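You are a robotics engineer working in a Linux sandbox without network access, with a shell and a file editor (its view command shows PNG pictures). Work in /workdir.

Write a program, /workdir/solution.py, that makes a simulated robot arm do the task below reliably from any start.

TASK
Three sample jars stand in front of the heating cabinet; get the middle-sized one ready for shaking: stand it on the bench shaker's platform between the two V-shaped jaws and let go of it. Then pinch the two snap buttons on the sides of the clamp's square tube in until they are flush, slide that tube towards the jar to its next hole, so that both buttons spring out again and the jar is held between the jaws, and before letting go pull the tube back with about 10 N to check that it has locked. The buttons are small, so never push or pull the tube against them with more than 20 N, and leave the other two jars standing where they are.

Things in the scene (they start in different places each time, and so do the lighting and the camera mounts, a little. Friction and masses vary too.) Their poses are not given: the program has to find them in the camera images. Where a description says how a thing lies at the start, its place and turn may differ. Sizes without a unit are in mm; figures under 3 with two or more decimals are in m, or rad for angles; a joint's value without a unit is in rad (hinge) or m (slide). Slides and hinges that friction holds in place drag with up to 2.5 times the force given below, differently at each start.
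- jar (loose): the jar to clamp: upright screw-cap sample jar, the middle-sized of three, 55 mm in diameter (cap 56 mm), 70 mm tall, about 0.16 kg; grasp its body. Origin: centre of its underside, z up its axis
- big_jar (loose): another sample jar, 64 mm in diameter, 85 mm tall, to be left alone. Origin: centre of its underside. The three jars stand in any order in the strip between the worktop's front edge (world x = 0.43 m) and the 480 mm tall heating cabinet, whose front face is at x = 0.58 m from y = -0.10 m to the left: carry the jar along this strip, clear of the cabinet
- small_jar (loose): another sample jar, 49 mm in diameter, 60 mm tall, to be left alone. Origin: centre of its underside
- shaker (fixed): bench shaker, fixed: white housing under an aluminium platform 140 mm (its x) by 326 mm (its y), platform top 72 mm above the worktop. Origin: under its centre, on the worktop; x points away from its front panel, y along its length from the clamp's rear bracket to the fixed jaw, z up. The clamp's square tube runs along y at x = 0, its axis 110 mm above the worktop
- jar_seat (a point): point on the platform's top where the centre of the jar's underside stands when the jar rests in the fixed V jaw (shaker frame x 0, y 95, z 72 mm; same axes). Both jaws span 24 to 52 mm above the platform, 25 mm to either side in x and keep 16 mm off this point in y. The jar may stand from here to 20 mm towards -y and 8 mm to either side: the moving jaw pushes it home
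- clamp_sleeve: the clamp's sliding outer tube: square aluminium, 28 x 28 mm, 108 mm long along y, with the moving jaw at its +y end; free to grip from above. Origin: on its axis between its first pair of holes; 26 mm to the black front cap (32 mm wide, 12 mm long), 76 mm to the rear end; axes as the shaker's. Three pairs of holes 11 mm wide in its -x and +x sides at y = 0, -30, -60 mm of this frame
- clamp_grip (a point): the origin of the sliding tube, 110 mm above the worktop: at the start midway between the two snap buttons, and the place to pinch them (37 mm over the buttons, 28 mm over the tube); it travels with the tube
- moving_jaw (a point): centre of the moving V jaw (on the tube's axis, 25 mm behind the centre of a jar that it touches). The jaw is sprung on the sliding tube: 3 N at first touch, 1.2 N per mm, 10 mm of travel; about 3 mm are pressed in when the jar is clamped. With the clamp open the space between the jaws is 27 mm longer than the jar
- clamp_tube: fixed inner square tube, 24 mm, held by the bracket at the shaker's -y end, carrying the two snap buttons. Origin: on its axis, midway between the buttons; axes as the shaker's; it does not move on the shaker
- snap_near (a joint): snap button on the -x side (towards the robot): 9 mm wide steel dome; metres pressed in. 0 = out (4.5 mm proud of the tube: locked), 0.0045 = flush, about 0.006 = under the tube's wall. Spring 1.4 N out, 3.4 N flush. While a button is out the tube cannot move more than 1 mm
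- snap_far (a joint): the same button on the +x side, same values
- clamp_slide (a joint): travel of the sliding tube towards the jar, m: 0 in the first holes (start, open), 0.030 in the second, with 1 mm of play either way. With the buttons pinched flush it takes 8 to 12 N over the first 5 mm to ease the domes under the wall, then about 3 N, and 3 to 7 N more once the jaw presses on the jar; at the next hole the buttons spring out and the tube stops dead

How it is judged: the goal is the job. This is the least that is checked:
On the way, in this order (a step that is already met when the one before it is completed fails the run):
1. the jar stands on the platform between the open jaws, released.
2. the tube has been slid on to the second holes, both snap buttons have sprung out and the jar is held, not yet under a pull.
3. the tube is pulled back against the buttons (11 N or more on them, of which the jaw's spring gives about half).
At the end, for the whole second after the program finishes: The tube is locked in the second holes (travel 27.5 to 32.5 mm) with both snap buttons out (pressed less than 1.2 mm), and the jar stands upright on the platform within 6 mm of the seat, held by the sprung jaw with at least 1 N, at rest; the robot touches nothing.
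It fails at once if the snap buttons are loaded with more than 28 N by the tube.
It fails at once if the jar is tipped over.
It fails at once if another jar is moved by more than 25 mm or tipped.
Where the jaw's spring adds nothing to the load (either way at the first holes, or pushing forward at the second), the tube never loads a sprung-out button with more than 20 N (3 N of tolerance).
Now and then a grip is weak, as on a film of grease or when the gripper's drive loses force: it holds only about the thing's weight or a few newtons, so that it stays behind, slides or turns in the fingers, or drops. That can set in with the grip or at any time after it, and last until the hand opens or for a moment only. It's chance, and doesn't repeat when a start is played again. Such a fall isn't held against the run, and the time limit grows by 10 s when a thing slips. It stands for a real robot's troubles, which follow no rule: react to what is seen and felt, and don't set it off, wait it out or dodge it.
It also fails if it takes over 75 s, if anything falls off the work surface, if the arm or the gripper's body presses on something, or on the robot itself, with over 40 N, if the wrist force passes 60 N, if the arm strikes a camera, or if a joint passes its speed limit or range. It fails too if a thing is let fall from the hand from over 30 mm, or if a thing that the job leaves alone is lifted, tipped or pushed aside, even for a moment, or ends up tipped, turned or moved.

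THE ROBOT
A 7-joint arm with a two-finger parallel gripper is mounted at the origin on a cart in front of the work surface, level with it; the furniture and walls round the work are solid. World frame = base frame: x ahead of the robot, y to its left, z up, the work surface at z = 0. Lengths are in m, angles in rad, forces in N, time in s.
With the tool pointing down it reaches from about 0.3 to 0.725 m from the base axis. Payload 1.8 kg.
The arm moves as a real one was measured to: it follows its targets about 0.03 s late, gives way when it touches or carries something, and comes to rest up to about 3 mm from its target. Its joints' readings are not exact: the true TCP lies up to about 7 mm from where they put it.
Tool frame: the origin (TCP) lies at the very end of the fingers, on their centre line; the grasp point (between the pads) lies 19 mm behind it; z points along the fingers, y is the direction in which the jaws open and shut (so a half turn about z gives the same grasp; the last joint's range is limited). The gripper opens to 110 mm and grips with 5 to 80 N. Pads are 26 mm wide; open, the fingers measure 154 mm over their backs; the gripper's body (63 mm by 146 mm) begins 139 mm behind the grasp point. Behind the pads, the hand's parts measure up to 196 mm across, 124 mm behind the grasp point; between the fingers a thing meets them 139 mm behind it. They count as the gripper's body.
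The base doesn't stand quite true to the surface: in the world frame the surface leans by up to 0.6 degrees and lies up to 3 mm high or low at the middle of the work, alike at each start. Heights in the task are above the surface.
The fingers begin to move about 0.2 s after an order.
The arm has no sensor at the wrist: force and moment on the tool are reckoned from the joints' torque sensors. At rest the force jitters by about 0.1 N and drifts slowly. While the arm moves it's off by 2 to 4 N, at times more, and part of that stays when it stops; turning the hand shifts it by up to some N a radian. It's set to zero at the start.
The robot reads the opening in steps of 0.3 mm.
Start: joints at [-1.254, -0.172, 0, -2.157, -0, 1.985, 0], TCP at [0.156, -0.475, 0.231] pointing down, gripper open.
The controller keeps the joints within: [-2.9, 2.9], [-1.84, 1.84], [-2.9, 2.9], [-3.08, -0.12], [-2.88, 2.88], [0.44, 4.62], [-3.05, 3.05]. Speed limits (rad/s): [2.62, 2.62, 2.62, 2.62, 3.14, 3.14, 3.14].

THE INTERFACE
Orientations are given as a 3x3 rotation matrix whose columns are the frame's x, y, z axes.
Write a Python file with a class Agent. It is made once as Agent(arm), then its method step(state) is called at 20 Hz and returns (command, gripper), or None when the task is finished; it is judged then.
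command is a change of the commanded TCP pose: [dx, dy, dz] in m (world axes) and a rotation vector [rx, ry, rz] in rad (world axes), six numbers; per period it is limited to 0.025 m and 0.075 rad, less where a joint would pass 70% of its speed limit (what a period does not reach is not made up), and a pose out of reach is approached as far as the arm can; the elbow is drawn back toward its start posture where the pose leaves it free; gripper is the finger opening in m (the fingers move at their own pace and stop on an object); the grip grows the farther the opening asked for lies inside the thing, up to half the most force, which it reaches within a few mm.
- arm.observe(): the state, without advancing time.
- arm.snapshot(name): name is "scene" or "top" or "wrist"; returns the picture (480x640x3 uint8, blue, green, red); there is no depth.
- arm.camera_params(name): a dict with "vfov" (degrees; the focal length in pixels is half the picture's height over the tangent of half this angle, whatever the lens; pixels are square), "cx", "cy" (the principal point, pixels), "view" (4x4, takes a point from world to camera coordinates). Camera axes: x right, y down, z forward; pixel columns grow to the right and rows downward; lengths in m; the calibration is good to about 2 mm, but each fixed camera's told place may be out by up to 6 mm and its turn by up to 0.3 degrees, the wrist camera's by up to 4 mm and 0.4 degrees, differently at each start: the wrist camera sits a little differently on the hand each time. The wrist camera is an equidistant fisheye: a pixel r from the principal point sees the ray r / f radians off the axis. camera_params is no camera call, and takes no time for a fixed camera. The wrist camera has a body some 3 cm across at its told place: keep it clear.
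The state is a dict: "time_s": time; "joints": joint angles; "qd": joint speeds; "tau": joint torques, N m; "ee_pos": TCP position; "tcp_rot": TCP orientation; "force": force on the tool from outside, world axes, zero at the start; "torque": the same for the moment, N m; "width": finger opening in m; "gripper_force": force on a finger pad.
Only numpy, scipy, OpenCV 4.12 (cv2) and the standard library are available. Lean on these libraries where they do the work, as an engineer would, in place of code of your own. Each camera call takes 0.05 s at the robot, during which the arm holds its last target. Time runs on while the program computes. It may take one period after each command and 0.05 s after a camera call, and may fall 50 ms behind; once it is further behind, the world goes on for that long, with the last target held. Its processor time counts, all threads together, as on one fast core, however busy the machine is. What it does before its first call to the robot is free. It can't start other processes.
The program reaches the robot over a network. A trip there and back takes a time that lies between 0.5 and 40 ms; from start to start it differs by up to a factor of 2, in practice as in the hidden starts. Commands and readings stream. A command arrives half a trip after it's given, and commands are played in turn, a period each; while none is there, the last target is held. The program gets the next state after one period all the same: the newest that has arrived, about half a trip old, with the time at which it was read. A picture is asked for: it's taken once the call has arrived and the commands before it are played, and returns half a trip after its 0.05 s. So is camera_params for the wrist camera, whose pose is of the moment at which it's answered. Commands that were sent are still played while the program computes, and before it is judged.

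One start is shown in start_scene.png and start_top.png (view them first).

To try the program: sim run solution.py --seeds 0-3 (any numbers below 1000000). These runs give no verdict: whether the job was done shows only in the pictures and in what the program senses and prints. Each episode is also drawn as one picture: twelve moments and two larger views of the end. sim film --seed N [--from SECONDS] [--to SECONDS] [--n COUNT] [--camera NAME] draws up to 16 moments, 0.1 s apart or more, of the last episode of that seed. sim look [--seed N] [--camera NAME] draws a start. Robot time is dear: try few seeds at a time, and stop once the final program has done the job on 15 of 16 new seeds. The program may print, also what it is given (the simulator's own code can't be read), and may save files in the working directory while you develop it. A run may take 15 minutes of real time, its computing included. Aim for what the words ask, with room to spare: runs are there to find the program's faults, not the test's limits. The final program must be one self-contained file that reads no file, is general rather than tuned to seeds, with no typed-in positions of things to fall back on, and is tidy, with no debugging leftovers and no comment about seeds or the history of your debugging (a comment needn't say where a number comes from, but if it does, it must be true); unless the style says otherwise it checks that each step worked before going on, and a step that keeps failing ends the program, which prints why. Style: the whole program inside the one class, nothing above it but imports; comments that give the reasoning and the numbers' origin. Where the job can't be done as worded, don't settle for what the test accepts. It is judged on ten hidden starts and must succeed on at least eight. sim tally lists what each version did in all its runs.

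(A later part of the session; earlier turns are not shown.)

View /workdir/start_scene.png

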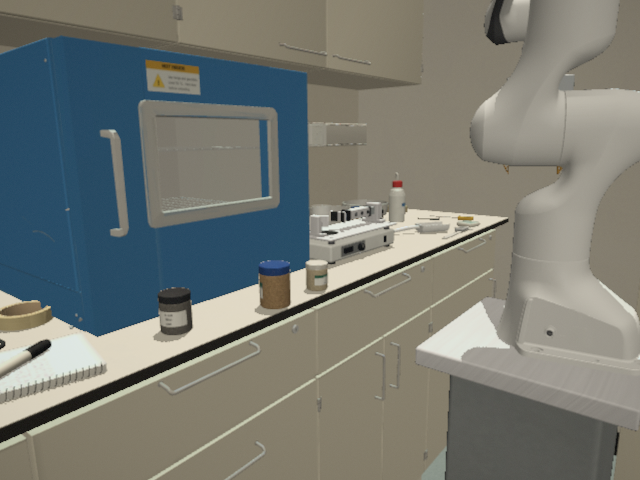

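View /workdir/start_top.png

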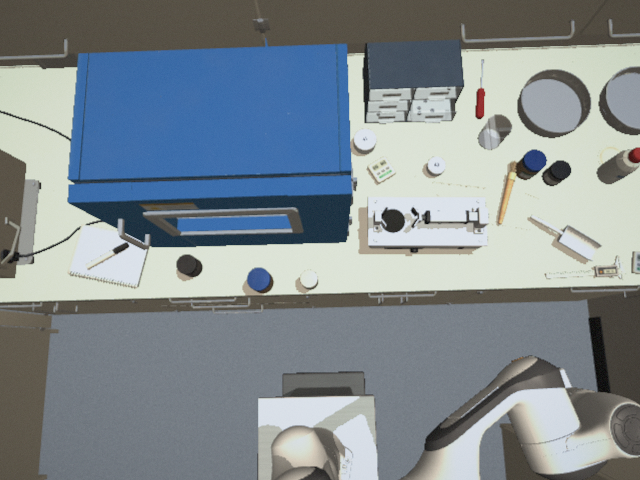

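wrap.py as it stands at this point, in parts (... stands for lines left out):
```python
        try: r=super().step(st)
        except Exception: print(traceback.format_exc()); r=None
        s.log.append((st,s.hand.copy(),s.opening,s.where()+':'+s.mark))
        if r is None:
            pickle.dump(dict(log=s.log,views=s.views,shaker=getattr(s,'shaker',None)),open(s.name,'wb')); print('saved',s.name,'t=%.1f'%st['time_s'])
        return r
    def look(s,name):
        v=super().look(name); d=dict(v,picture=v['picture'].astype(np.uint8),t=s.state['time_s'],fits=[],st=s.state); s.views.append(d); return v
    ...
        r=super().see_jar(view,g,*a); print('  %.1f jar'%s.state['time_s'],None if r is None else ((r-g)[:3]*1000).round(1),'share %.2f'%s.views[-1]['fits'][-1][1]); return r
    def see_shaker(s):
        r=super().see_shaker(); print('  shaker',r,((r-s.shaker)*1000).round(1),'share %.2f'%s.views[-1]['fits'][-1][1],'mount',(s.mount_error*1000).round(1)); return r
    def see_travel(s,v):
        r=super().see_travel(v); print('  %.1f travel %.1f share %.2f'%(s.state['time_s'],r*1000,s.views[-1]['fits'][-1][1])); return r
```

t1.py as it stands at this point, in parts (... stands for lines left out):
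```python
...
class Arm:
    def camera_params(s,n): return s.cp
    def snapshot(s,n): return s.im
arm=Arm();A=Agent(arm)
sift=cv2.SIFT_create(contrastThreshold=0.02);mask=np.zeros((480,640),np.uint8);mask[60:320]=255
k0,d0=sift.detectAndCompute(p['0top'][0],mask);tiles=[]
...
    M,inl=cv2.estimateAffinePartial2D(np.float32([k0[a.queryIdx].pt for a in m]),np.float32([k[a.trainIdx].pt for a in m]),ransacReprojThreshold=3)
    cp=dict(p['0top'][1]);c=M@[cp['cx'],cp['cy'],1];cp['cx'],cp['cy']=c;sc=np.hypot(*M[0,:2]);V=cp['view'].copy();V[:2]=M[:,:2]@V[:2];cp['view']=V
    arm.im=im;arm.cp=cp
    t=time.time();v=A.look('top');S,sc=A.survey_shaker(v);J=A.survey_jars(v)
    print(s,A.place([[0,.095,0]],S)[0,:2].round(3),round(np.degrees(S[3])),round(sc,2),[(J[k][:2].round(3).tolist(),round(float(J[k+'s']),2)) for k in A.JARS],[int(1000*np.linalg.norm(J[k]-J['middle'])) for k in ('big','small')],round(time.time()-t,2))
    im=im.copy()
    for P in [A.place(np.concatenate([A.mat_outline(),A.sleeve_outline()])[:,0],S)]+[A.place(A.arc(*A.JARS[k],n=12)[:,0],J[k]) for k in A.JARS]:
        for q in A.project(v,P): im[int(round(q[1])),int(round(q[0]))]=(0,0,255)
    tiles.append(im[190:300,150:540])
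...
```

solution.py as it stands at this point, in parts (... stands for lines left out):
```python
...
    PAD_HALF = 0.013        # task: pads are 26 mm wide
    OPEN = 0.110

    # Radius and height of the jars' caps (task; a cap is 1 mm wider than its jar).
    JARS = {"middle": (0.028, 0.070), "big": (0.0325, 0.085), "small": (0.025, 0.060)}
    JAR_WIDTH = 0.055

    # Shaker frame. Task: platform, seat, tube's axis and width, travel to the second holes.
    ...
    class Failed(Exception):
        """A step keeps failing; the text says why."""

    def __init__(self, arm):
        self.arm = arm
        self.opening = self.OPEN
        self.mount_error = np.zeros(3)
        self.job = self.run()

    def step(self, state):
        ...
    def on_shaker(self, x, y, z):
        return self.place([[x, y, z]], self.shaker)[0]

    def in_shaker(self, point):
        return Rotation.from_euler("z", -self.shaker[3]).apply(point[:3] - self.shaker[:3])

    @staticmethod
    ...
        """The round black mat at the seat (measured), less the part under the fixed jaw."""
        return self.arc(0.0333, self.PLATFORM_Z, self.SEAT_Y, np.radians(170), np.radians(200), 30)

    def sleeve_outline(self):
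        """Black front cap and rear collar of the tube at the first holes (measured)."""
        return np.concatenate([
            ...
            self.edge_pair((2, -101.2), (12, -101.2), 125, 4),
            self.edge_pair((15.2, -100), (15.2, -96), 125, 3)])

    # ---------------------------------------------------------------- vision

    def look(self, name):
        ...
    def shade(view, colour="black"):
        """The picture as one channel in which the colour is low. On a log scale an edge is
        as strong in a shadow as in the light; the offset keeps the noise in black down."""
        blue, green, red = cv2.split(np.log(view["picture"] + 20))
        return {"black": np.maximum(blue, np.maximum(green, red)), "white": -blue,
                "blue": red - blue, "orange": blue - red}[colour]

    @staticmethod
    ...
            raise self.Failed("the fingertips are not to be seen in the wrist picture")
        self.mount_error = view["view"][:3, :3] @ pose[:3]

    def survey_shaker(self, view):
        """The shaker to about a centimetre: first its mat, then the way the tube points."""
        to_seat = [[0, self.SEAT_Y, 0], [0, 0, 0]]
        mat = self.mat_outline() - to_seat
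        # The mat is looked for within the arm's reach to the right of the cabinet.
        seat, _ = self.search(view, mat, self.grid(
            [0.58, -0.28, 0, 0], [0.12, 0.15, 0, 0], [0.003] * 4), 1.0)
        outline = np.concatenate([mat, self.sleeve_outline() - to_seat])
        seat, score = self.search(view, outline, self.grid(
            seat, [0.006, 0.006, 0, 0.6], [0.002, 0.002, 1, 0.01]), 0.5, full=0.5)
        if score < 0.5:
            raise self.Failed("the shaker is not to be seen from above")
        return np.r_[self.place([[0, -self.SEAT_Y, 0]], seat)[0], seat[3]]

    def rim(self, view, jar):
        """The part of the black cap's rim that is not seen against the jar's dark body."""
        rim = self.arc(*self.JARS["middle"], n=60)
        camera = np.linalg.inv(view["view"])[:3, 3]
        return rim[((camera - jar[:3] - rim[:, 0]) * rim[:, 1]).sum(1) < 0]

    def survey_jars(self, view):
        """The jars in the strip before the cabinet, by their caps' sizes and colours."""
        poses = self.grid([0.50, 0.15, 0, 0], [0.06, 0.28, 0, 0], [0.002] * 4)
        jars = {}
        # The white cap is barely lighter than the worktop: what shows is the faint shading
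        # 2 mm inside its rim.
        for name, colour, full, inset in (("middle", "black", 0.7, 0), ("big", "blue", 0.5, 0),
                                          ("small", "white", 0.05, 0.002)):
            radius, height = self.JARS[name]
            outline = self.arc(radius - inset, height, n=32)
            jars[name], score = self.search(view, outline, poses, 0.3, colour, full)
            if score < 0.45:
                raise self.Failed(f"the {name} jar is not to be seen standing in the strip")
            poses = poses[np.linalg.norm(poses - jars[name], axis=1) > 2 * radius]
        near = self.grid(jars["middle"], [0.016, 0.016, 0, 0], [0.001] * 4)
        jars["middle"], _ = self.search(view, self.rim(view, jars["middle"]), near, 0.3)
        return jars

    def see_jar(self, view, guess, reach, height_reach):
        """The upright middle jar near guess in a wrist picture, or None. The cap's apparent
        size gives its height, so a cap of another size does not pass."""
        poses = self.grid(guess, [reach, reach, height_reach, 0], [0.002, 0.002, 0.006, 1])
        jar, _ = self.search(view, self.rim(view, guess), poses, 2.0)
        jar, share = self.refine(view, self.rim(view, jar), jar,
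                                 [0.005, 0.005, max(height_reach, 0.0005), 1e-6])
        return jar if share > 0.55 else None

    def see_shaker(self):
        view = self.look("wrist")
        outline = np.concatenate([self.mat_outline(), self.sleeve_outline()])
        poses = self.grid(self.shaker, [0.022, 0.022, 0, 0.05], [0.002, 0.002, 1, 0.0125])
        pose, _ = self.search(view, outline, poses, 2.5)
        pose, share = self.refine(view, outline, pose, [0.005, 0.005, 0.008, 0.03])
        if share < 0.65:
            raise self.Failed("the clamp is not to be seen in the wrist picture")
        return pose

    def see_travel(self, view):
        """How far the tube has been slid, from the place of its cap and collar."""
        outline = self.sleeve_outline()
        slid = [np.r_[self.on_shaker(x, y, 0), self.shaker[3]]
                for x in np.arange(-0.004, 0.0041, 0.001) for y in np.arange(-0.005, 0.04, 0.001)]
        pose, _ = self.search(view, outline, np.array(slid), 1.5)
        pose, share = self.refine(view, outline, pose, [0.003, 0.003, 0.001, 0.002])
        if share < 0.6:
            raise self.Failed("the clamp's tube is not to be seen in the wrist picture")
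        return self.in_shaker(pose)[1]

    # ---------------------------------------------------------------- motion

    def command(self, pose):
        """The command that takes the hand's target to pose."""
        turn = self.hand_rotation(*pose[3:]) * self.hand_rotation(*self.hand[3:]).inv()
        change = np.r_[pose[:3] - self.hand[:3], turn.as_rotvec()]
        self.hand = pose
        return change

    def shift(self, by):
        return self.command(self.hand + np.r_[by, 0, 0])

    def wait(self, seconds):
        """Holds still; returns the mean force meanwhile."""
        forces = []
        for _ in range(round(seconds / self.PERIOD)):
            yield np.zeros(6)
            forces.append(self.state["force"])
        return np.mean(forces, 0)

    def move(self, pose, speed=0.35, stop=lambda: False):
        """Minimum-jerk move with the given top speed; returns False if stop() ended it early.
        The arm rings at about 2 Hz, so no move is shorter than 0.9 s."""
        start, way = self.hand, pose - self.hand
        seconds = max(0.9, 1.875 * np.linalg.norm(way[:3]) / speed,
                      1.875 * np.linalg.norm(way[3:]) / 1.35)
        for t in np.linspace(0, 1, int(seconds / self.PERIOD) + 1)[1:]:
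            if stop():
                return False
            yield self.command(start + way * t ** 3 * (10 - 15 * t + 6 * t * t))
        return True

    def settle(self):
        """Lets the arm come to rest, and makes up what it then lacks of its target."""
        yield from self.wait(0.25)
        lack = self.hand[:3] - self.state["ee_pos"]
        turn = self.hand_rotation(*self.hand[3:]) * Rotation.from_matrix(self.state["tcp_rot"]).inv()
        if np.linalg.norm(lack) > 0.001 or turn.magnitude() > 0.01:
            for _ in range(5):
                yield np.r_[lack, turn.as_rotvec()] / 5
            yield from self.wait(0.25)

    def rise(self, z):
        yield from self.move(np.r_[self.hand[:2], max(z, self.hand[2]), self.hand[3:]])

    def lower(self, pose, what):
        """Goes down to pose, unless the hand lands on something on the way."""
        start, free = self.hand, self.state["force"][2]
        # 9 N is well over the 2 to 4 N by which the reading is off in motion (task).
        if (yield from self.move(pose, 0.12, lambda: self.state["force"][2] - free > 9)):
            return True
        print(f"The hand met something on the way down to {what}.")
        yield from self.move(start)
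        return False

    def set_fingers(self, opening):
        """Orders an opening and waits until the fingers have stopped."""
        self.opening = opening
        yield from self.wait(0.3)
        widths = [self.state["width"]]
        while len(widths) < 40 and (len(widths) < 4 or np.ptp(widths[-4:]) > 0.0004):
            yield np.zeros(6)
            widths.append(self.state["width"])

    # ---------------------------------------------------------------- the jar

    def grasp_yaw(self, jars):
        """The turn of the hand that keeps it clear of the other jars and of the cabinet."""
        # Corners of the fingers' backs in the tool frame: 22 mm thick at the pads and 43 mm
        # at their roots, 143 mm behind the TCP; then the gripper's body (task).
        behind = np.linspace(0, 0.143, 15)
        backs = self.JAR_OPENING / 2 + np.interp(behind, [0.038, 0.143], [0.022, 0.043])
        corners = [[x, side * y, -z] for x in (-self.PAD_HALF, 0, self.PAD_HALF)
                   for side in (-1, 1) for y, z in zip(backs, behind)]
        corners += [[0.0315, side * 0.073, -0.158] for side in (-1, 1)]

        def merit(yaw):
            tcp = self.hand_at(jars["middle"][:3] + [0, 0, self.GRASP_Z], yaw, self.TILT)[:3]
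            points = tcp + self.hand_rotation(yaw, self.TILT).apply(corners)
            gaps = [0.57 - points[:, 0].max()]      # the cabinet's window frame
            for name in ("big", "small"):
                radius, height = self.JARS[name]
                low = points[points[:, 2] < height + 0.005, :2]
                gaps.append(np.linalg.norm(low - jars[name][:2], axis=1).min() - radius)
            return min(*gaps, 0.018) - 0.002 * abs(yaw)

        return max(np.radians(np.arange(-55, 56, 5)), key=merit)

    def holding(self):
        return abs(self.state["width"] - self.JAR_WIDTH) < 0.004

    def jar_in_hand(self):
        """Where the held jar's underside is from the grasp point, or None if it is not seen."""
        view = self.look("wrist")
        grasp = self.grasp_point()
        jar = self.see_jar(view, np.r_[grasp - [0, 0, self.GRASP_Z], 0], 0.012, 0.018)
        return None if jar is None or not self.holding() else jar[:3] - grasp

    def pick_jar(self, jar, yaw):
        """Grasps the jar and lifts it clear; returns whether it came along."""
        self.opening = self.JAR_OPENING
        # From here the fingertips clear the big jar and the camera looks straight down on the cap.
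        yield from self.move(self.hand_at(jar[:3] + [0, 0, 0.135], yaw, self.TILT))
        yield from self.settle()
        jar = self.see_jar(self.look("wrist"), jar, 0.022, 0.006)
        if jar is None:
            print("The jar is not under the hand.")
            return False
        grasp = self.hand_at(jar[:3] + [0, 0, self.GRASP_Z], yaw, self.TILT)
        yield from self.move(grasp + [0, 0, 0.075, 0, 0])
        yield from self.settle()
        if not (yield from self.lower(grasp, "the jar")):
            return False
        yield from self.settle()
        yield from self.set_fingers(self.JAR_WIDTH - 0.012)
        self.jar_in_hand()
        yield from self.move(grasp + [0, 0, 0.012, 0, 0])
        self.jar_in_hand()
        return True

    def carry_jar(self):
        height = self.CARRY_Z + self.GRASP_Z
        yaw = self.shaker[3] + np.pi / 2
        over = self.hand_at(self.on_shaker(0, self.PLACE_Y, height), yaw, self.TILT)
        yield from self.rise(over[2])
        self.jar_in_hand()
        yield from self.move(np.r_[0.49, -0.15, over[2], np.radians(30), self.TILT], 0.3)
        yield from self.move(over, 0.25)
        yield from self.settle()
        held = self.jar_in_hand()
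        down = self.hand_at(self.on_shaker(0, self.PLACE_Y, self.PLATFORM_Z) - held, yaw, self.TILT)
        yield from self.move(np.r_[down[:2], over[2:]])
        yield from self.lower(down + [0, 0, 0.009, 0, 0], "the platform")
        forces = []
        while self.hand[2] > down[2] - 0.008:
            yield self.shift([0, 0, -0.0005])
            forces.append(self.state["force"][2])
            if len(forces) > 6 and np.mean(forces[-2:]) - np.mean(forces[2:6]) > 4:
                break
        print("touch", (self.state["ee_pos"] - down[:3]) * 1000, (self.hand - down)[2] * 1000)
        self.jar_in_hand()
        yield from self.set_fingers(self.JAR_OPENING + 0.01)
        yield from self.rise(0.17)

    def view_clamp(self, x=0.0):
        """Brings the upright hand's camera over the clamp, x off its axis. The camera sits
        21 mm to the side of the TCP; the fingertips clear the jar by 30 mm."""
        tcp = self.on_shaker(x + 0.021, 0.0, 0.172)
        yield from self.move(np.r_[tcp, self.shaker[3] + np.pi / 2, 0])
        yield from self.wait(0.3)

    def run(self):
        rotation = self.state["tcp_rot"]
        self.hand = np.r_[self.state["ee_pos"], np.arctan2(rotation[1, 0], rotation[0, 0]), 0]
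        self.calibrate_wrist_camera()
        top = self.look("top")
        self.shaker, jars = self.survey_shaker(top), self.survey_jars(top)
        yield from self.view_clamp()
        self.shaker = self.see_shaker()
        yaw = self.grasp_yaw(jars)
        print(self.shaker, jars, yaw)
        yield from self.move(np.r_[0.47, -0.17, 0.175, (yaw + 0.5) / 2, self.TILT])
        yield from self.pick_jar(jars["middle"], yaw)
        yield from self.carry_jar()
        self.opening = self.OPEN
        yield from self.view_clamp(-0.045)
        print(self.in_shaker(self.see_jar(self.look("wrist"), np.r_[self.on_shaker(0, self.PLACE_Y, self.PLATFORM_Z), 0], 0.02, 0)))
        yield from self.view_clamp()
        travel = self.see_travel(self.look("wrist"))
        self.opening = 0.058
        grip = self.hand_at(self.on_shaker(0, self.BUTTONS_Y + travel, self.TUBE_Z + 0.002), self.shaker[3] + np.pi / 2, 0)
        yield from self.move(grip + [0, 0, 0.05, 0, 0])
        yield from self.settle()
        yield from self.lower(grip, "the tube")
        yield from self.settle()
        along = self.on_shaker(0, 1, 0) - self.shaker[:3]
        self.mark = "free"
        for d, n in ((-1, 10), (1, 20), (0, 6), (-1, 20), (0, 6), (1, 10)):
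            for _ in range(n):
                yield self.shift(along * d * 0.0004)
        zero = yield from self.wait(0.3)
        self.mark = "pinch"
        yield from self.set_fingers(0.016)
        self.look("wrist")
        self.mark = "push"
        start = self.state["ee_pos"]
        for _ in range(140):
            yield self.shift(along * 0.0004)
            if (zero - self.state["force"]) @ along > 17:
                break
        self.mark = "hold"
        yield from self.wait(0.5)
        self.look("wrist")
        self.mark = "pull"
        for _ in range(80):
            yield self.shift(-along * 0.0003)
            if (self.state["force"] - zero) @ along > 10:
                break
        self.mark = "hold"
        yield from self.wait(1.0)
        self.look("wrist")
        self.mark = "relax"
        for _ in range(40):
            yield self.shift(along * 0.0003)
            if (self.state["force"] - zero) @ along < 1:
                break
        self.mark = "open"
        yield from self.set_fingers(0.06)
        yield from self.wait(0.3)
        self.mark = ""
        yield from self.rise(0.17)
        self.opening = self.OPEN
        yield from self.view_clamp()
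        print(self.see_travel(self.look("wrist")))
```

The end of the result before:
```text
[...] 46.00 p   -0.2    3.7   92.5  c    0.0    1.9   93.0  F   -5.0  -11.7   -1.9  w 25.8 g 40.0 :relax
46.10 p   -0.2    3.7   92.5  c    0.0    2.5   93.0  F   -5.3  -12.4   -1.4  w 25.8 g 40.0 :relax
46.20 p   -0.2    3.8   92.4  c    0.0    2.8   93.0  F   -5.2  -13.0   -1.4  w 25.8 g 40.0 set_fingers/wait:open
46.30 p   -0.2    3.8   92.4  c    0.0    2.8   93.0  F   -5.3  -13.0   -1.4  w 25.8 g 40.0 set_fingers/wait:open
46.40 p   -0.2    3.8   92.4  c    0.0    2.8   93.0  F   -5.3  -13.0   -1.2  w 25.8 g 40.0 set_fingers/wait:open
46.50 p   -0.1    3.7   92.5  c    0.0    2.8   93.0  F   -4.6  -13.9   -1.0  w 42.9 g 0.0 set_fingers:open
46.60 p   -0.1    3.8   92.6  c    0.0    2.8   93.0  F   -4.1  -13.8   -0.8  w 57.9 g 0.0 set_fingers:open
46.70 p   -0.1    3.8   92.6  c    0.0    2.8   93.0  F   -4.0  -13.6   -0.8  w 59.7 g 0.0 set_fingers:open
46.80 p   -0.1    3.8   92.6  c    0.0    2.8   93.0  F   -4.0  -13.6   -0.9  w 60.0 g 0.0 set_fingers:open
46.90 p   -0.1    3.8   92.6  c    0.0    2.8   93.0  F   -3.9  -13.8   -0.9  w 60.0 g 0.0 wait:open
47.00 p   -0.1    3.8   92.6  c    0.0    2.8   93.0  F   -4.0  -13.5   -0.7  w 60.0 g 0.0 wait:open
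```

```bash
cd /workdir; python3 - <<'E'
s=open('solution.py').read()
a=s.index('    def survey_shaker(')
s=s[:a]+'''    def survey_shaker(self, view):
        """The shaker to about a centimetre: first its mat, then the way the tube points."""
        to_seat = [[0, self.SEAT_Y, 0], [0, 0, 0]]
        mat = self.mat_outline() - to_seat
        # The mat is looked for within the arm's reach to the right of the cabinet.
        seat, _ = self.search(view, mat, self.grid(
            [0.58, -0.28, 0, 0], [0.12, 0.15, 0, 0], [0.003] * 4), 1.0)
        outline = np.concatenate([mat, self.tube_outline() - to_seat])
        seat, score = self.search(view, outline, self.grid(
            seat, [0.006, 0.006, 0, 0.6], [0.002, 0.002, 1, 0.01]), 0.5, full=0.5)
        if score < 0.5:
            raise self.Failed("the shaker is not to be seen from above")
        return np.r_[self.place([[0, -self.SEAT_Y, 0]], seat)[0], seat[3]]

    def survey_jar(self, view, name, poses):
        """One jar, by its cap's size and colour, among the given poses."""
        radius, height, colour = self.JARS[name]
        # The white cap is barely lighter than the worktop: what shows is the faint shading
        # 2 mm inside its rim.
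        inset, full = (0.002, 0.05) if colour == "white" else (0, 0.6)
        jar, score = self.search(view, self.arc(radius - inset, height, n=32), poses, 0.3, colour, full)
        if score < 0.45:
            raise self.Failed(f"the {name} jar is not to be seen standing upright")
        if name == "middle":
            near = self.grid(jar, [0.016, 0.016, 0, 0], [0.001] * 4)
            jar, _ = self.search(view, self.rim(view, jar), near, 0.3)
        return jar

    def survey_jars(self, view):
        """The three jars in the strip between the worktop's edge and the cabinet (task)."""
        poses = self.grid([0.50, 0.15, 0, 0], [0.06, 0.28, 0, 0], [0.002] * 4)
        jars = {}
        for name, (radius, _, _) in self.JARS.items():
            jars[name] = self.survey_jar(view, name, poses)
            poses = poses[np.linalg.norm(poses - jars[name], axis=1) > 2 * radius]
        return jars

    def see_jar(self, view, guess, reach, height_reach, least):
        """The upright middle jar near guess in a wrist picture, or None if less than the share
        `least` of its rim is found. The cap's apparent size gives its height."""
        poses = self.grid(guess, [reach, reach, height_reach, 0], [0.002, 0.002, 0.005, 1])
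        jar, _ = self.search(view, self.rim(view, guess), poses, 2.0)
        jar, share = self.refine(view, self.rim(view, jar), jar,
                                 [0.005, 0.005, 0.005 if height_reach else 0.001, 1e-6])
        return jar if share > least else None

    def see_shaker(self):
        """The shaker's pose to about a millimetre, from over the open clamp."""
        view = self.look("wrist")
        outline = np.concatenate([self.mat_outline(), self.tube_outline()])
        poses = self.grid(self.shaker, [0.022, 0.022, 0, 0.05], [0.002, 0.002, 1, 0.0125])
        pose, _ = self.search(view, outline, poses, 2.5)
        pose, share = self.refine(view, outline, pose, [0.005, 0.005, 0.008, 0.03])
        if share < 0.65:
            raise self.Failed("the clamp is not to be seen in the wrist picture")
        return pose

    def see_travel(self, view, outline):
        """How far the tube has been slid, from where the given outline of its parts lies."""
        poses = self.grid([0, 0.016, 0, 0], [0.004, 0.022, 0, 0], [0.001] * 4)
        poses = np.c_[self.place(poses[:, :3], self.shaker), np.full(len(poses), self.shaker[3])]
        pose, _ = self.search(view, outline, poses, 1.5)
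        pose, share = self.refine(view, outline, pose, [0.003, 0.003, 0.0005, 0.002])
        if share < 0.45:
            raise self.Failed("the clamp's tube is not to be seen in the wrist picture")
        return self.in_shaker(pose[:3])[1]

    # ---------------------------------------------------------------- motion

    def command(self, pose):
        """The command that takes the hand's target to pose."""
        turn = self.hand_rotation(*pose[3:]) * self.hand_rotation(*self.hand[3:]).inv()
        change = np.r_[pose[:3] - self.hand[:3], turn.as_rotvec()]
        self.hand = pose
        return change

    def shift(self, by):
        return self.command(self.hand + np.r_[by, 0, 0])

    def wait(self, seconds):
        """Holds still; returns the mean force meanwhile."""
        forces = []
        for _ in range(round(seconds / self.PERIOD)):
            yield np.zeros(6)
            forces.append(self.state["force"])
        return np.mean(forces, 0)

    def move(self, *poses, speed=0.4, stop=lambda: False):
        """Minimum-jerk moves through the poses at the given top speed, each begun 0.3 s before
        the last one ends. Returns False if stop() ended them early."""
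        start = self.hand
        legs = np.diff([start, *poses], axis=0)
        # Top speed is 1.875 times the mean; turns stay under the 1.5 rad/s that a command
        # allows; the arm rings at about 2 Hz, so no leg is shorter than 0.9 s.
        spans = np.maximum(0.9, 1.875 * np.maximum(np.linalg.norm(legs[:, :3], axis=1) / speed,
                                                   np.linalg.norm(legs[:, 3:], axis=1) / 1.35))
        ends = np.cumsum(spans - 0.3) + 0.3
        for t in np.arange(0, ends[-1], self.PERIOD) + self.PERIOD:
            if stop():
                return False
            u = np.clip((t - ends) / spans + 1, 0, 1)
            yield self.command(start + (u ** 3 * (10 - 15 * u + 6 * u * u)) @ legs)
        return True

    def settle(self):
        """Lets the arm come to rest, and makes up what it then lacks of its target."""
        yield from self.wait(0.25)
        lack = self.hand[:3] - self.state["ee_pos"]
        turn = self.hand_rotation(*self.hand[3:]) * Rotation.from_matrix(self.state["tcp_rot"]).inv()
        if np.linalg.norm(lack) > 0.0015 or turn.magnitude() > 0.01:
            for _ in range(5):
                yield np.r_[lack, turn.as_rotvec()] / 5
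            yield from self.wait(0.25)

    def raised(self, z=CLEAR_Z):
        """The hand's pose, lifted to at least z."""
        return np.r_[self.hand[:2], max(z, self.hand[2]), self.hand[3:]]

    def lower(self, pose):
        """Goes down to pose; if the hand lands on something, goes back up and returns False."""
        start, free = self.hand, self.state["force"][2]
        # 8 N is well over the 2 to 4 N by which the reading is off in motion (task).
        if (yield from self.move(pose, speed=0.12, stop=lambda: self.state["force"][2] - free > 8)):
            return True
        print("The hand met something on its way down.")
        yield from self.move(start)
        return False

    def set_fingers(self, opening):
        """Orders an opening and waits until the fingers have stopped."""
        self.opening = opening
        yield from self.wait(0.3)
        widths = [self.state["width"]]
        while len(widths) < 30 and (len(widths) < 4 or np.ptp(widths[-4:]) > 0.0004):
            yield np.zeros(6)
            widths.append(self.state["width"])

    def holds(self, width):
        """Whether a thing that wide is between the pads, which yield up to 3 mm (measured)."""
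        return -0.005 < self.state["width"] - width < 0.0025

    def grips_firmly(self, width):
        """The full grip is 40 N; much less means that the drive has lost force."""
        return self.holds(width) and self.state["gripper_force"] > 28

    def view_clamp(self, x=0.0):
        """Brings the camera of the open, upright hand over the clamp, x off its axis. The
        camera sits 21 mm to the side of the TCP."""
        pose = np.r_[self.on_shaker(x + 0.021, 0, self.CLEAR_Z), self.shaker[3] + np.pi / 2, 0]
        if self.hand[2] < self.CLEAR_Z - 0.02:
            yield from self.move(self.raised(), pose)
        else:
            yield from self.move(pose)
        yield from self.wait(0.3)

    # ---------------------------------------------------------------- the jar

    def clearance(self, points):
        """The least distance from the points to the cabinet, the shaker and the other jars."""
        # The cabinet, with 10 mm for its window frame and 20 mm for the hinges on its side.
        gaps = [np.maximum(0.57 - points[:, 0], -0.12 - points[:, 1])]
        for name in ("big", "small"):
            radius, height, _ = self.JARS[name]
            aside = np.linalg.norm(points[:, :2] - self.jars[name][:2], axis=1) - radius
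            gaps.append(np.maximum(aside, points[:, 2] - height))
        x, y, z = self.in_shaker(points).T
        # The platform, the fixed jaw, and the moving jaw with its tube: half width, ends, top.
        for half, rear, front, top in ((0.07, -0.163, 0.163, self.PLATFORM_Z),
                                       (0.025, 0.111, 0.163, 0.13), (0.025, -0.163, 0.052, 0.13)):
            gaps.append(np.max([abs(x) - half, rear - y, y - front, z - top], axis=0))
        return np.min(gaps)

    def grasp_yaw(self):
        """The turn of the hand that leaves it room at the jar."""
        # Corners of the fingers' backs in the tool frame: 22 mm thick at the pads and 43 mm
        # at their roots, 143 mm behind the TCP; then the gripper's body (task).
        behind = np.linspace(0, 0.143, 15)
        backs = self.JAR_OPENING / 2 + np.interp(behind, [0.038, 0.143], [0.022, 0.043])
        corners = [[x, side * y, -z] for x in (-self.PAD_HALF, 0, self.PAD_HALF)
                   for side in (-1, 1) for y, z in zip(backs, behind)]
        corners += [[x, y, -0.158] for x in (-0.0315, 0.0315) for y in (-0.073, 0.073)]
        grasp = self.jars["middle"][:3] + [0, 0, self.GRASP_Z]
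        yaws = np.radians(np.arange(-60, 111 if grasp[1] < -0.15 else 61, 5))
        gaps = np.array([self.clearance(self.hand_at(grasp, yaw, self.TILT)[:3]
                                        + self.hand_rotation(yaw, self.TILT).apply(corners))
                         for yaw in yaws])
        # The fingers taper, so these corners overstate them by some millimetres.
        if gaps.max() < -0.005:
            raise self.Failed("there is no room for the fingers at the jar")
        return yaws[np.argmax(np.minimum(gaps, 0.018) - 0.002 * abs(yaws))]

    def jar_in_hand(self, expected):
        """From the grasp point to the held jar's underside; `expected` if it cannot be seen."""
        if not self.holds(self.JAR_WIDTH):
            raise self.Lost
        view = self.look("wrist")
        grasp = self.grasp_point()
        # The jar can slide some 50 mm down before it leaves the pads.
        jar = self.see_jar(view, np.r_[grasp + expected - [0, 0, 0.02], 0], 0.012, 0.03, 0.5)
        return expected if jar is None else jar[:3] - grasp

    def pick_jar(self):
        """Grasps the jar and lifts it. Returns where it sits in the hand, or None if it is
        still standing."""
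        jar, yaw = self.jars["middle"], self.grasp_yaw()
        self.opening = self.JAR_OPENING
        # From here the fingertips clear the big jar and the camera looks straight down on the cap.
        over = self.hand_at(jar[:3] + [0, 0, 0.125], yaw, self.TILT)
        if jar[1] < -0.07:
            over[2] = max(over[2], self.CLEAR_Z)
        if self.hand[1] < self.CORNER[1] < jar[1]:
            yield from self.move(np.r_[self.CORNER, self.CLEAR_Z, yaw, self.TILT], over)
        else:
            yield from self.move(over)
        yield from self.settle()
        jar = self.see_jar(self.look("wrist"), jar, 0.022, 0.005, 0.65)
        if jar is None:
            raise self.Lost
        self.jars["middle"] = jar
        grasp = self.hand_at(jar[:3] + [0, 0, self.GRASP_Z], yaw, self.TILT)
        yield from self.move(grasp + [0, 0, 0.07, 0, 0])
        if not (yield from self.lower(grasp)):
            return None
        yield from self.settle()
        yield from self.set_fingers(self.JAR_WIDTH - self.SQUEEZE)

        def weak():
            return not self.grips_firmly(self.JAR_WIDTH)

        # A short lift shows whether the jar comes along, while it has nowhere to fall.
        held = self.jar_in_hand(np.array([0, 0, -self.GRASP_Z]))
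        if (yield from self.move(grasp + [0, 0, 0.014, 0, 0], stop=weak)):
            lifted = self.jar_in_hand(held)
            if np.linalg.norm(lifted - held) < 0.005:
                top = self.raised(self.CARRY_Z - lifted[2] - self.GRASP_DEPTH)
                if (yield from self.move(top, speed=0.25, stop=weak)):
                    return lifted
        print("The grip on the jar is weak; putting it back to grasp it anew.")
        if self.holds(self.JAR_WIDTH):
            yield from self.set_jar_down(grasp[2] + held[2] - self.jar_in_hand(held)[2])
        yield from self.set_fingers(self.JAR_OPENING)
        yield from self.move(self.raised(over[2]))
        return None

    def set_jar_down(self, z):
        """Lowers the jar until it is felt to stand, which should be at the hand's height z.
        Returns False if it met something well above that."""
        if self.hand[2] > z + 0.012:
            if not (yield from self.lower(np.r_[self.hand[:2], z + 0.01, self.hand[3:]])):
                return False
        free = yield from self.wait(0.15)
        # A jar that slides in the fingers is not felt; then the depth ends the descent.
        while self.hand[2] > z - 0.012 and self.state["force"][2] - free[2] < 4:
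            yield self.shift([0, 0, -0.0007])
        return True

    def carry_jar(self, held):
        """Carries the jar along the strip and over the shaker, and stands it between the jaws."""
        def lost():
            return not self.holds(self.JAR_WIDTH)

        def over_seat(z):
            return self.hand_at(self.on_shaker(0, self.PLACE_Y, z) - held,
                                self.shaker[3] + np.pi / 2, self.TILT)

        # A halt in the strip short of the shaker, to see whether the jar still clears the jaws.
        halt = max(self.on_shaker(0, 0.21, 0)[1], -0.13)
        if self.hand[1] > halt + 0.02:
            pose = np.r_[self.CORNER[0], halt, self.hand[2], 0.4, self.TILT]
            yield from self.move(pose, speed=0.3, stop=lost)
        held = self.jar_in_hand(held)
        over = over_seat(self.CARRY_Z)
        way = [self.raised(over[2])] if over[2] > self.hand[2] + 0.008 else []
        if self.hand[1] > self.CORNER[1]:
            way.append(np.r_[self.CORNER, over[2], 0.8, self.TILT])
        yield from self.move(*way, over, speed=0.25, stop=lost)
        for _ in range(self.TRIES):
            yield from self.settle()
            held = self.jar_in_hand(held)
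            down = over_seat(self.PLATFORM_Z)
            if np.linalg.norm(down[:2] - self.hand[:2]) > 0.002:
                yield from self.move(np.r_[down[:2], self.hand[2:]])
            if (yield from self.set_jar_down(down[2])):
                yield from self.set_fingers(self.JAR_OPENING + 0.01)
                return
        raise self.Failed("the jar does not go down between the jaws")

    def find_jar(self):
        """Looks where the jar stands after it has left the hand."""
        if self.hand[1] < self.CORNER[1]:
            # Seen from the side, the black cap stands out from the black mat under the jar.
            yield from self.view_clamp(-0.06)
            view = self.look("wrist")
            _, bare = self.refine(view, self.mat_outline(), self.shaker, [0.002, 0.002, 0.001, 1e-6])
            spot = np.r_[self.on_shaker(0, self.PLACE_Y, self.PLATFORM_Z), 0]
            jar = self.see_jar(view, spot, 0.03, 0, 0.45) if bare < 0.8 else None
            if jar is not None:
                return jar
        # The arm draws back over its cart, out of the top camera's way.
        yield from self.move(self.raised(), np.array([0.33, -0.25, 0.22, 0, self.TILT]))
        poses = self.grid([0.54, -0.02, 0, 0], [0.10, 0.44, 0, 0], [0.002] * 4)
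        x, y, _ = self.in_shaker(poses[:, :3]).T
        poses[(abs(x) < 0.07) & (abs(y) < 0.163), 2] = self.PLATFORM_Z
        return self.survey_jar(self.look("top"), "middle", poses[np.hypot(x, y - self.SEAT_Y) > 0.03])

    def load_clamp(self):
        """Gets the jar to stand, released, between the open jaws."""
        for _ in range(self.TRIES):
            try:
                held = yield from self.pick_jar()
                if held is None:
                    continue
                yield from self.carry_jar(held)
            except self.Lost:
                print("The jar is not in or under the hand; looking for it.")
                yield from self.set_fingers(self.JAR_OPENING + 0.01)
            self.jars["middle"] = yield from self.find_jar()
            x, y, z = self.in_shaker(self.jars["middle"][:3])
            # Task: up to 8 mm to either side, and from the seat to 20 mm short of it.
            if abs(x) < 0.008 and -0.02 < y - self.SEAT_Y < 0.003 and z > self.PLATFORM_Z / 2:
                return
        raise self.Failed("the jar could not be stood between the jaws")

    # ---------------------------------------------------------------- the clamp

    def tube_axis(self):
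        return self.on_shaker(0, 1, 0) - self.shaker[:3]

    def push_force(self):
        """The hand's push on the tube towards the jar; a pull is negative."""
        return (self.no_load - self.state["force"]) @ self.tube_axis()

    def hand_travel(self):
        return self.in_shaker(self.state["ee_pos"])[1] - self.BUTTONS_Y

    def press(self, force, pace):
        """One period of steering the push to `force`, at no more than `pace` m/s. The arm
        yields about 1 mm per N (measured); a fifth of that per period does not overshoot."""
        step = np.clip(0.0002 * (force - self.push_force()), -pace * self.PERIOD, pace * self.PERIOD)
        return self.shift(step * self.tube_axis())

    def pinch_tube(self, travel):
        """Grips the tube at its first holes, which at no travel presses the buttons flush."""
        self.opening = self.TUBE_OPENING
        grip = self.hand_at(self.on_shaker(0, self.BUTTONS_Y + travel, self.TUBE_Z + 0.002),
                            self.shaker[3] + np.pi / 2, 0)
        if self.hand[2] > grip[2] + 0.02:
            # On the way the fingertips pass over the jar's cap.
            yield from self.move(np.r_[grip[:2], self.CLEAR_Z - 0.015, grip[3:]])
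            if not (yield from self.lower(grip)):
                return False
        else:
            yield from self.move(grip)
        yield from self.settle()
        # The force reading shifts by many newtons as the hand turns, so it is zeroed here.
        self.no_load = yield from self.wait(0.2)
        yield from self.set_fingers(self.TUBE_WIDTH - self.SQUEEZE)
        return self.grips_firmly(self.TUBE_WIDTH)

    def slip(self):
        """How far the hand is ahead of the tube's first holes."""
        view = self.look("wrist")
        return self.hand_travel() - self.see_travel(view, self.cap_outline())

    def slide_tube(self):
        """Pushes the tube to the dead stop of the second holes; returns whether it got there."""
        slip = self.slip()
        checked, drag, stalled = self.hand_travel(), [], 0
        for _ in range(round(8 / self.PERIOD)):
            travel, force = self.hand_travel() - slip, self.push_force()
            if not self.grips_firmly(self.TUBE_WIDTH):
                return False
            if 0.016 < travel < 0.025:
                drag.append(force)
                self.drag = np.median(drag)
            stalled = stalled + 1 if force > self.MAX_PUSH - 1 else 0
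            # The stop is at 31 mm, and the pads yield a little on top of that.
            arrived = travel > self.TRAVEL + 0.0015 or stalled > 6
            if arrived or self.hand_travel() > checked + 0.009:
                checked = self.hand_travel()
                if abs(self.slip() - slip) > 0.003:
                    return False
            if arrived:
                return travel > self.TRAVEL - 0.0015
            yield self.press(self.MAX_PUSH, 0.016)
        return False

    def pull_tube(self):
        """Pulls the tube back for half a second; returns whether the lock and the grip held."""
        # What the tube drags with beyond the usual never reaches the buttons, so it is added.
        pull = self.PULL + np.clip(self.drag - self.USUAL_DRAG, 0, 3.5)
        start, held = self.hand_travel(), 0
        for _ in range(round(5 / self.PERIOD)):
            # The holes' play of 2 mm and the pads' give allow about 4 mm.
            if start - self.hand_travel() > 0.006 or not self.grips_firmly(self.TUBE_WIDTH):
                return False
            held += -self.push_force() > pull - 0.5
            if held * self.PERIOD > 0.5:
                return True
            yield self.press(-pull, 0.025)
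        return False

    def release_tube(self):
        """Takes the load off the arm first, so that it does not spring away, then opens."""
        for _ in range(round(2 / self.PERIOD)):
            if abs(self.push_force()) < 1.5:
                break
            yield self.press(0, 0.04)
        yield from self.set_fingers(self.TUBE_OPENING)

    def lock_clamp(self):
        """Slides the tube to its second holes and tests the lock with a pull."""
        travel = 0.0
        for _ in range(self.TRIES + 1):
            locked = False
            if (yield from self.pinch_tube(travel)):
                if (yield from self.slide_tube()):
                    locked = yield from self.pull_tube()
            if self.opening < self.TUBE_WIDTH:
                yield from self.release_tube()
            view = self.look("wrist")
            travel = self.see_travel(view, self.cap_outline())
            if locked and abs(travel - self.TRAVEL) < 0.0025:
                seat = np.r_[self.on_shaker(0, self.SEAT_Y, self.PLATFORM_Z), 0]
                jar = self.see_jar(view, seat, 0.01, 0, 0.45)
                if jar is None or np.linalg.norm((jar - seat)[:2]) > 0.006:
                    raise self.Failed("the clamp is locked, but the jar is not in its seat")
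                return
            print(f"The tube is not locked and tested ({travel * 1000:.0f} mm); gripping it anew.")
        raise self.Failed("the clamp could not be locked and tested")

    # ---------------------------------------------------------------- the job

    def run(self):
        rotation = self.state["tcp_rot"]
        self.hand = np.r_[self.state["ee_pos"], np.arctan2(rotation[1, 0], rotation[0, 0]), 0]
        self.calibrate_wrist_camera()
        top = self.look("top")
        self.shaker, self.jars = self.survey_shaker(top), self.survey_jars(top)
        yield from self.view_clamp()
        self.shaker = self.see_shaker()
        yield from self.load_clamp()
        yield from self.lock_clamp()
        yield from self.view_clamp()
        travel = self.see_travel(self.look("wrist"), self.tube_outline())
        print(f"The jar is clamped; the tube has travelled {travel * 1000:.1f} mm.")
'''
a=s.index('    def sleeve_outline');b=s.index('    # ---------------------------------------------------------------- vision')
s=s[:a]+'''    def cap_outline(self):
        """Rear edge and sides of the tube's black front cap, at no travel (measured)."""
        return np.concatenate([self.edge_pair((2, 3.0), (12, 3.0), 126, 5),
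                               self.edge_pair((15.5, 5), (15.5, 12), 126, 4)])

    def tube_outline(self):
        """The front cap and the black collar at the tube's rear end (measured)."""
        return np.concatenate([self.cap_outline(),
                               self.edge_pair((12, -94.8), (2, -94.8), 125, 4),
                               self.edge_pair((2, -101.2), (12, -101.2), 125, 4),
                               self.edge_pair((15.2, -100), (15.2, -96), 125, 3)])

    def rim(self, view, jar):
        """The part of the middle jar's cap that is not seen against the jar's dark body.
        In pictures its top measures 0.8 mm less in radius than the cap."""
        radius, height, _ = self.JARS["middle"]
        rim = self.arc(radius - 0.0008, height, n=60)
        camera = np.linalg.inv(view["view"])[:3, 3]
        return rim[((camera - jar[:3] - rim[:, 0]) * rim[:, 1]).sum(1) < 0]

'''+s[b:]
s=s.replace('''    # Radius and height of the jars' caps (task; a cap is 1 mm wider than its jar).
    JARS = {"middle": (0.028, 0.070), "big": (0.0325, 0.085), "small": (0.025, 0.060)}
''','''    # The caps' radius and height (task; a cap is 1 mm wider than its jar) and their colour.
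    JARS = {"middle": (0.028, 0.070, "black"), "big": (0.0325, 0.085, "blue"),
            "small": (0.025, 0.060, "white")}
''')
s=s.replace('''    TRIES = 4

''','''    CLEAR_Z = 0.172         # fingertips 30 mm over a jar that stands on the platform
    CORNER = (0.49, -0.16)  # in line with the strip and past the cabinet: room to turn the hand
    TUBE_OPENING = 0.058    # 10 mm to spare on either side of the buttons
    SQUEEZE = 0.012         # an opening this far inside a thing gives the full grip

    MAX_PUSH = 18.5         # N; task: never more than 20 N against the buttons
    PULL = 10.5             # N; task: about 10 N
    USUAL_DRAG = 4.0        # N; task: the tube's 3 N, and about 1 N for the jar that it pushes
    TRIES = 4

''')
s=s.replace('''    def __init__(self, arm):''','''    class Lost(Exception):
        """The jar is neither in the hand nor under it."""

    def __init__(self, arm):''').replace('''        self.job = self.run()''','''        self.drag = self.USUAL_DRAG
        self.job = self.run()''')
s=s.replace('''    def in_shaker(self, point):
        return Rotation.from_euler("z", -self.shaker[3]).apply(point[:3] - self.shaker[:3])''','''    def in_shaker(self, points):
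        return Rotation.from_euler("z", -self.shaker[3]).apply(points - self.shaker[:3])''')
s=s.replace('''        return {"black": np.maximum(blue, np.maximum(green, red)), "white": -blue,
                "blue": red - blue, "orange": blue - red}[colour]''','''        if colour == "black":   # neither bright nor coloured
            return np.maximum(blue, red) + 0.7 * abs(blue - red)
        return {"white": -blue, "blue": red - blue, "orange": blue - red}[colour]''').replace('blue, green, red = cv2','blue, _, red = cv2')
open('solution.py','w').write(s)
w=open('wrap.py').read()
w=w.replace("def see_travel(s,v):\n        r=super().see_travel(v)","def see_travel(s,v,o):\n        r=super().see_travel(v,o)")
w+='''    def grasp_yaw(s):
        r=super().grasp_yaw(); print('  jars',{k:v[:3].round(3).tolist() for k,v in s.jars.items()},'yaw %.0f'%np.degrees(r)); return r
    def set_jar_down(s,z):
        r=yield from super().set_jar_down(z); print('  %.1f touch %.1f cmd %.1f'%(s.state['time_s'],(s.state['ee_pos'][2]-z)*1000,(s.hand[2]-z)*1000),r); return r
    def jar_in_hand(s,e):
        r=super().jar_in_hand(e); print('     held',(r*1000).round(1),'g %.1f'%s.state['gripper_force']); return r
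    def slide_tube(s):
        n=len(s.log); r=yield from super().slide_tube()
        F=[((l[0]['ee_pos']-s.on_shaker(0,s.BUTTONS_Y,0))@s.tube_axis(),(s.no_load-l[0]['force'])@s.tube_axis()) for l in s.log[n:]]
        print('  %.1f slide'%s.state['time_s'],r,'peak1 %.1f drag %.1f end %.1f at %.1f'%(max([f for x,f in F if x<.01]+[0]),s.drag,s.push_force(),s.hand_travel()*1000)); return r
    def pull_tube(s):
        r=yield from super().pull_tube(); print('  %.1f pull'%s.state['time_s'],r,'%.1f at %.1f, lag %.1f'%(s.push_force(),s.hand_travel()*1000,(s.hand[:3]-s.state['ee_pos'])@s.tube_axis()*1000)); return r
    def release_tube(s):
        yield from super().release_tube(); print('     zero after %.1f'%s.push_force())
'''
w=w.replace("        if r is None:\n","        if r is None:\n            print('  weak',[(round(l[0]['time_s'],1),round(l[0]['gripper_force'],1)) for i,l in enumerate(s.log) if i>12 and l[2]<0.05 and s.log[i-11][2]<0.05 and l[0]['gripper_force']<35][::4])\n")
open('wrap.py','w').write(w)
t=open('t1.py').read()
t=t.replace("S,sc=A.survey_shaker(v);J=A.survey_jars(v)","S=A.shaker=A.survey_shaker(v);J=A.jars=A.survey_jars(v);G.clear();y=A.grasp_yaw()").replace("arm=Arm();A=Agent(arm)","arm=Arm();A=Agent(arm);G=[];oc=A.clearance;A.clearance=lambda p:(G.append(oc(p)),G[-1])[1]").replace('sleeve_outline','tube_outline').replace("*A.JARS[k],n","*A.JARS[k][:2],n")
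a=t.index("    print(s,");b=t.index("    im=im.copy()")
t=t[:a]+"    print(s,round(np.degrees(y)),round(1000*G[round((np.degrees(y)+60)/5)]),end=' | ')\n"+t[b:]
open('t1.py','w').write(t)
E
python3 t1.py
```

View /workdir/m.png

```text
0 0 37 | 1 0 18 | 2 -20 19 | 3 0 42 | 4 0 54 | 5 0 48 | 6 0 29 | 7 -10 19 | 8 0 30 | 9 0 27 | 10 0 33 | 11 35 11 | 12 0 61 | 13 0 22 | 14 -40 13 | 15 0 41 | 16 0 50 | 17 0 75 | 18 0 54 | 19 0 46 | 20 0 28 | 21 0 51 | 22 0 22 | 23 35 18 | 24 0 40 | 25 0 41 | 26 0 18 | 27 0 31 | 28 -35 15 | 29 0 54 | 30 0 48 | 31 -35 21 | 32 -40 21 | 33 0 43 | 34 0 28 | 35 0 73 | 36 0 40 | 37 0 29 | 38 40 19 | 39 -20 14 | 40 -35 19 | 41 30 6 | 42 -30 18 | 43 0 49 | 44 0 21 | 45 0 33 | 46 0 50 | 47 0 44 | 48 0 31 | 49 0 41 | 50 35 18 | 51 35 13 | 52 0 48 | 53 0 48 | 54 0 86 | 55 0 35 | 56 0 23 | 57 0 49 | 58 0 30 | 59 0 66 | 60 -25 19 | 61 0 51 | 62 0 45 | 63 -20 18 | 64 25 15 | 65 0 73 | 66 0 26 | 67 0 43 | 68 40 22 | 69 0 60 | 70 0 28 | 71 -30 21 | 72 20 13 | 73 0 54 | 74 0 76 | 75 0 18 |
```

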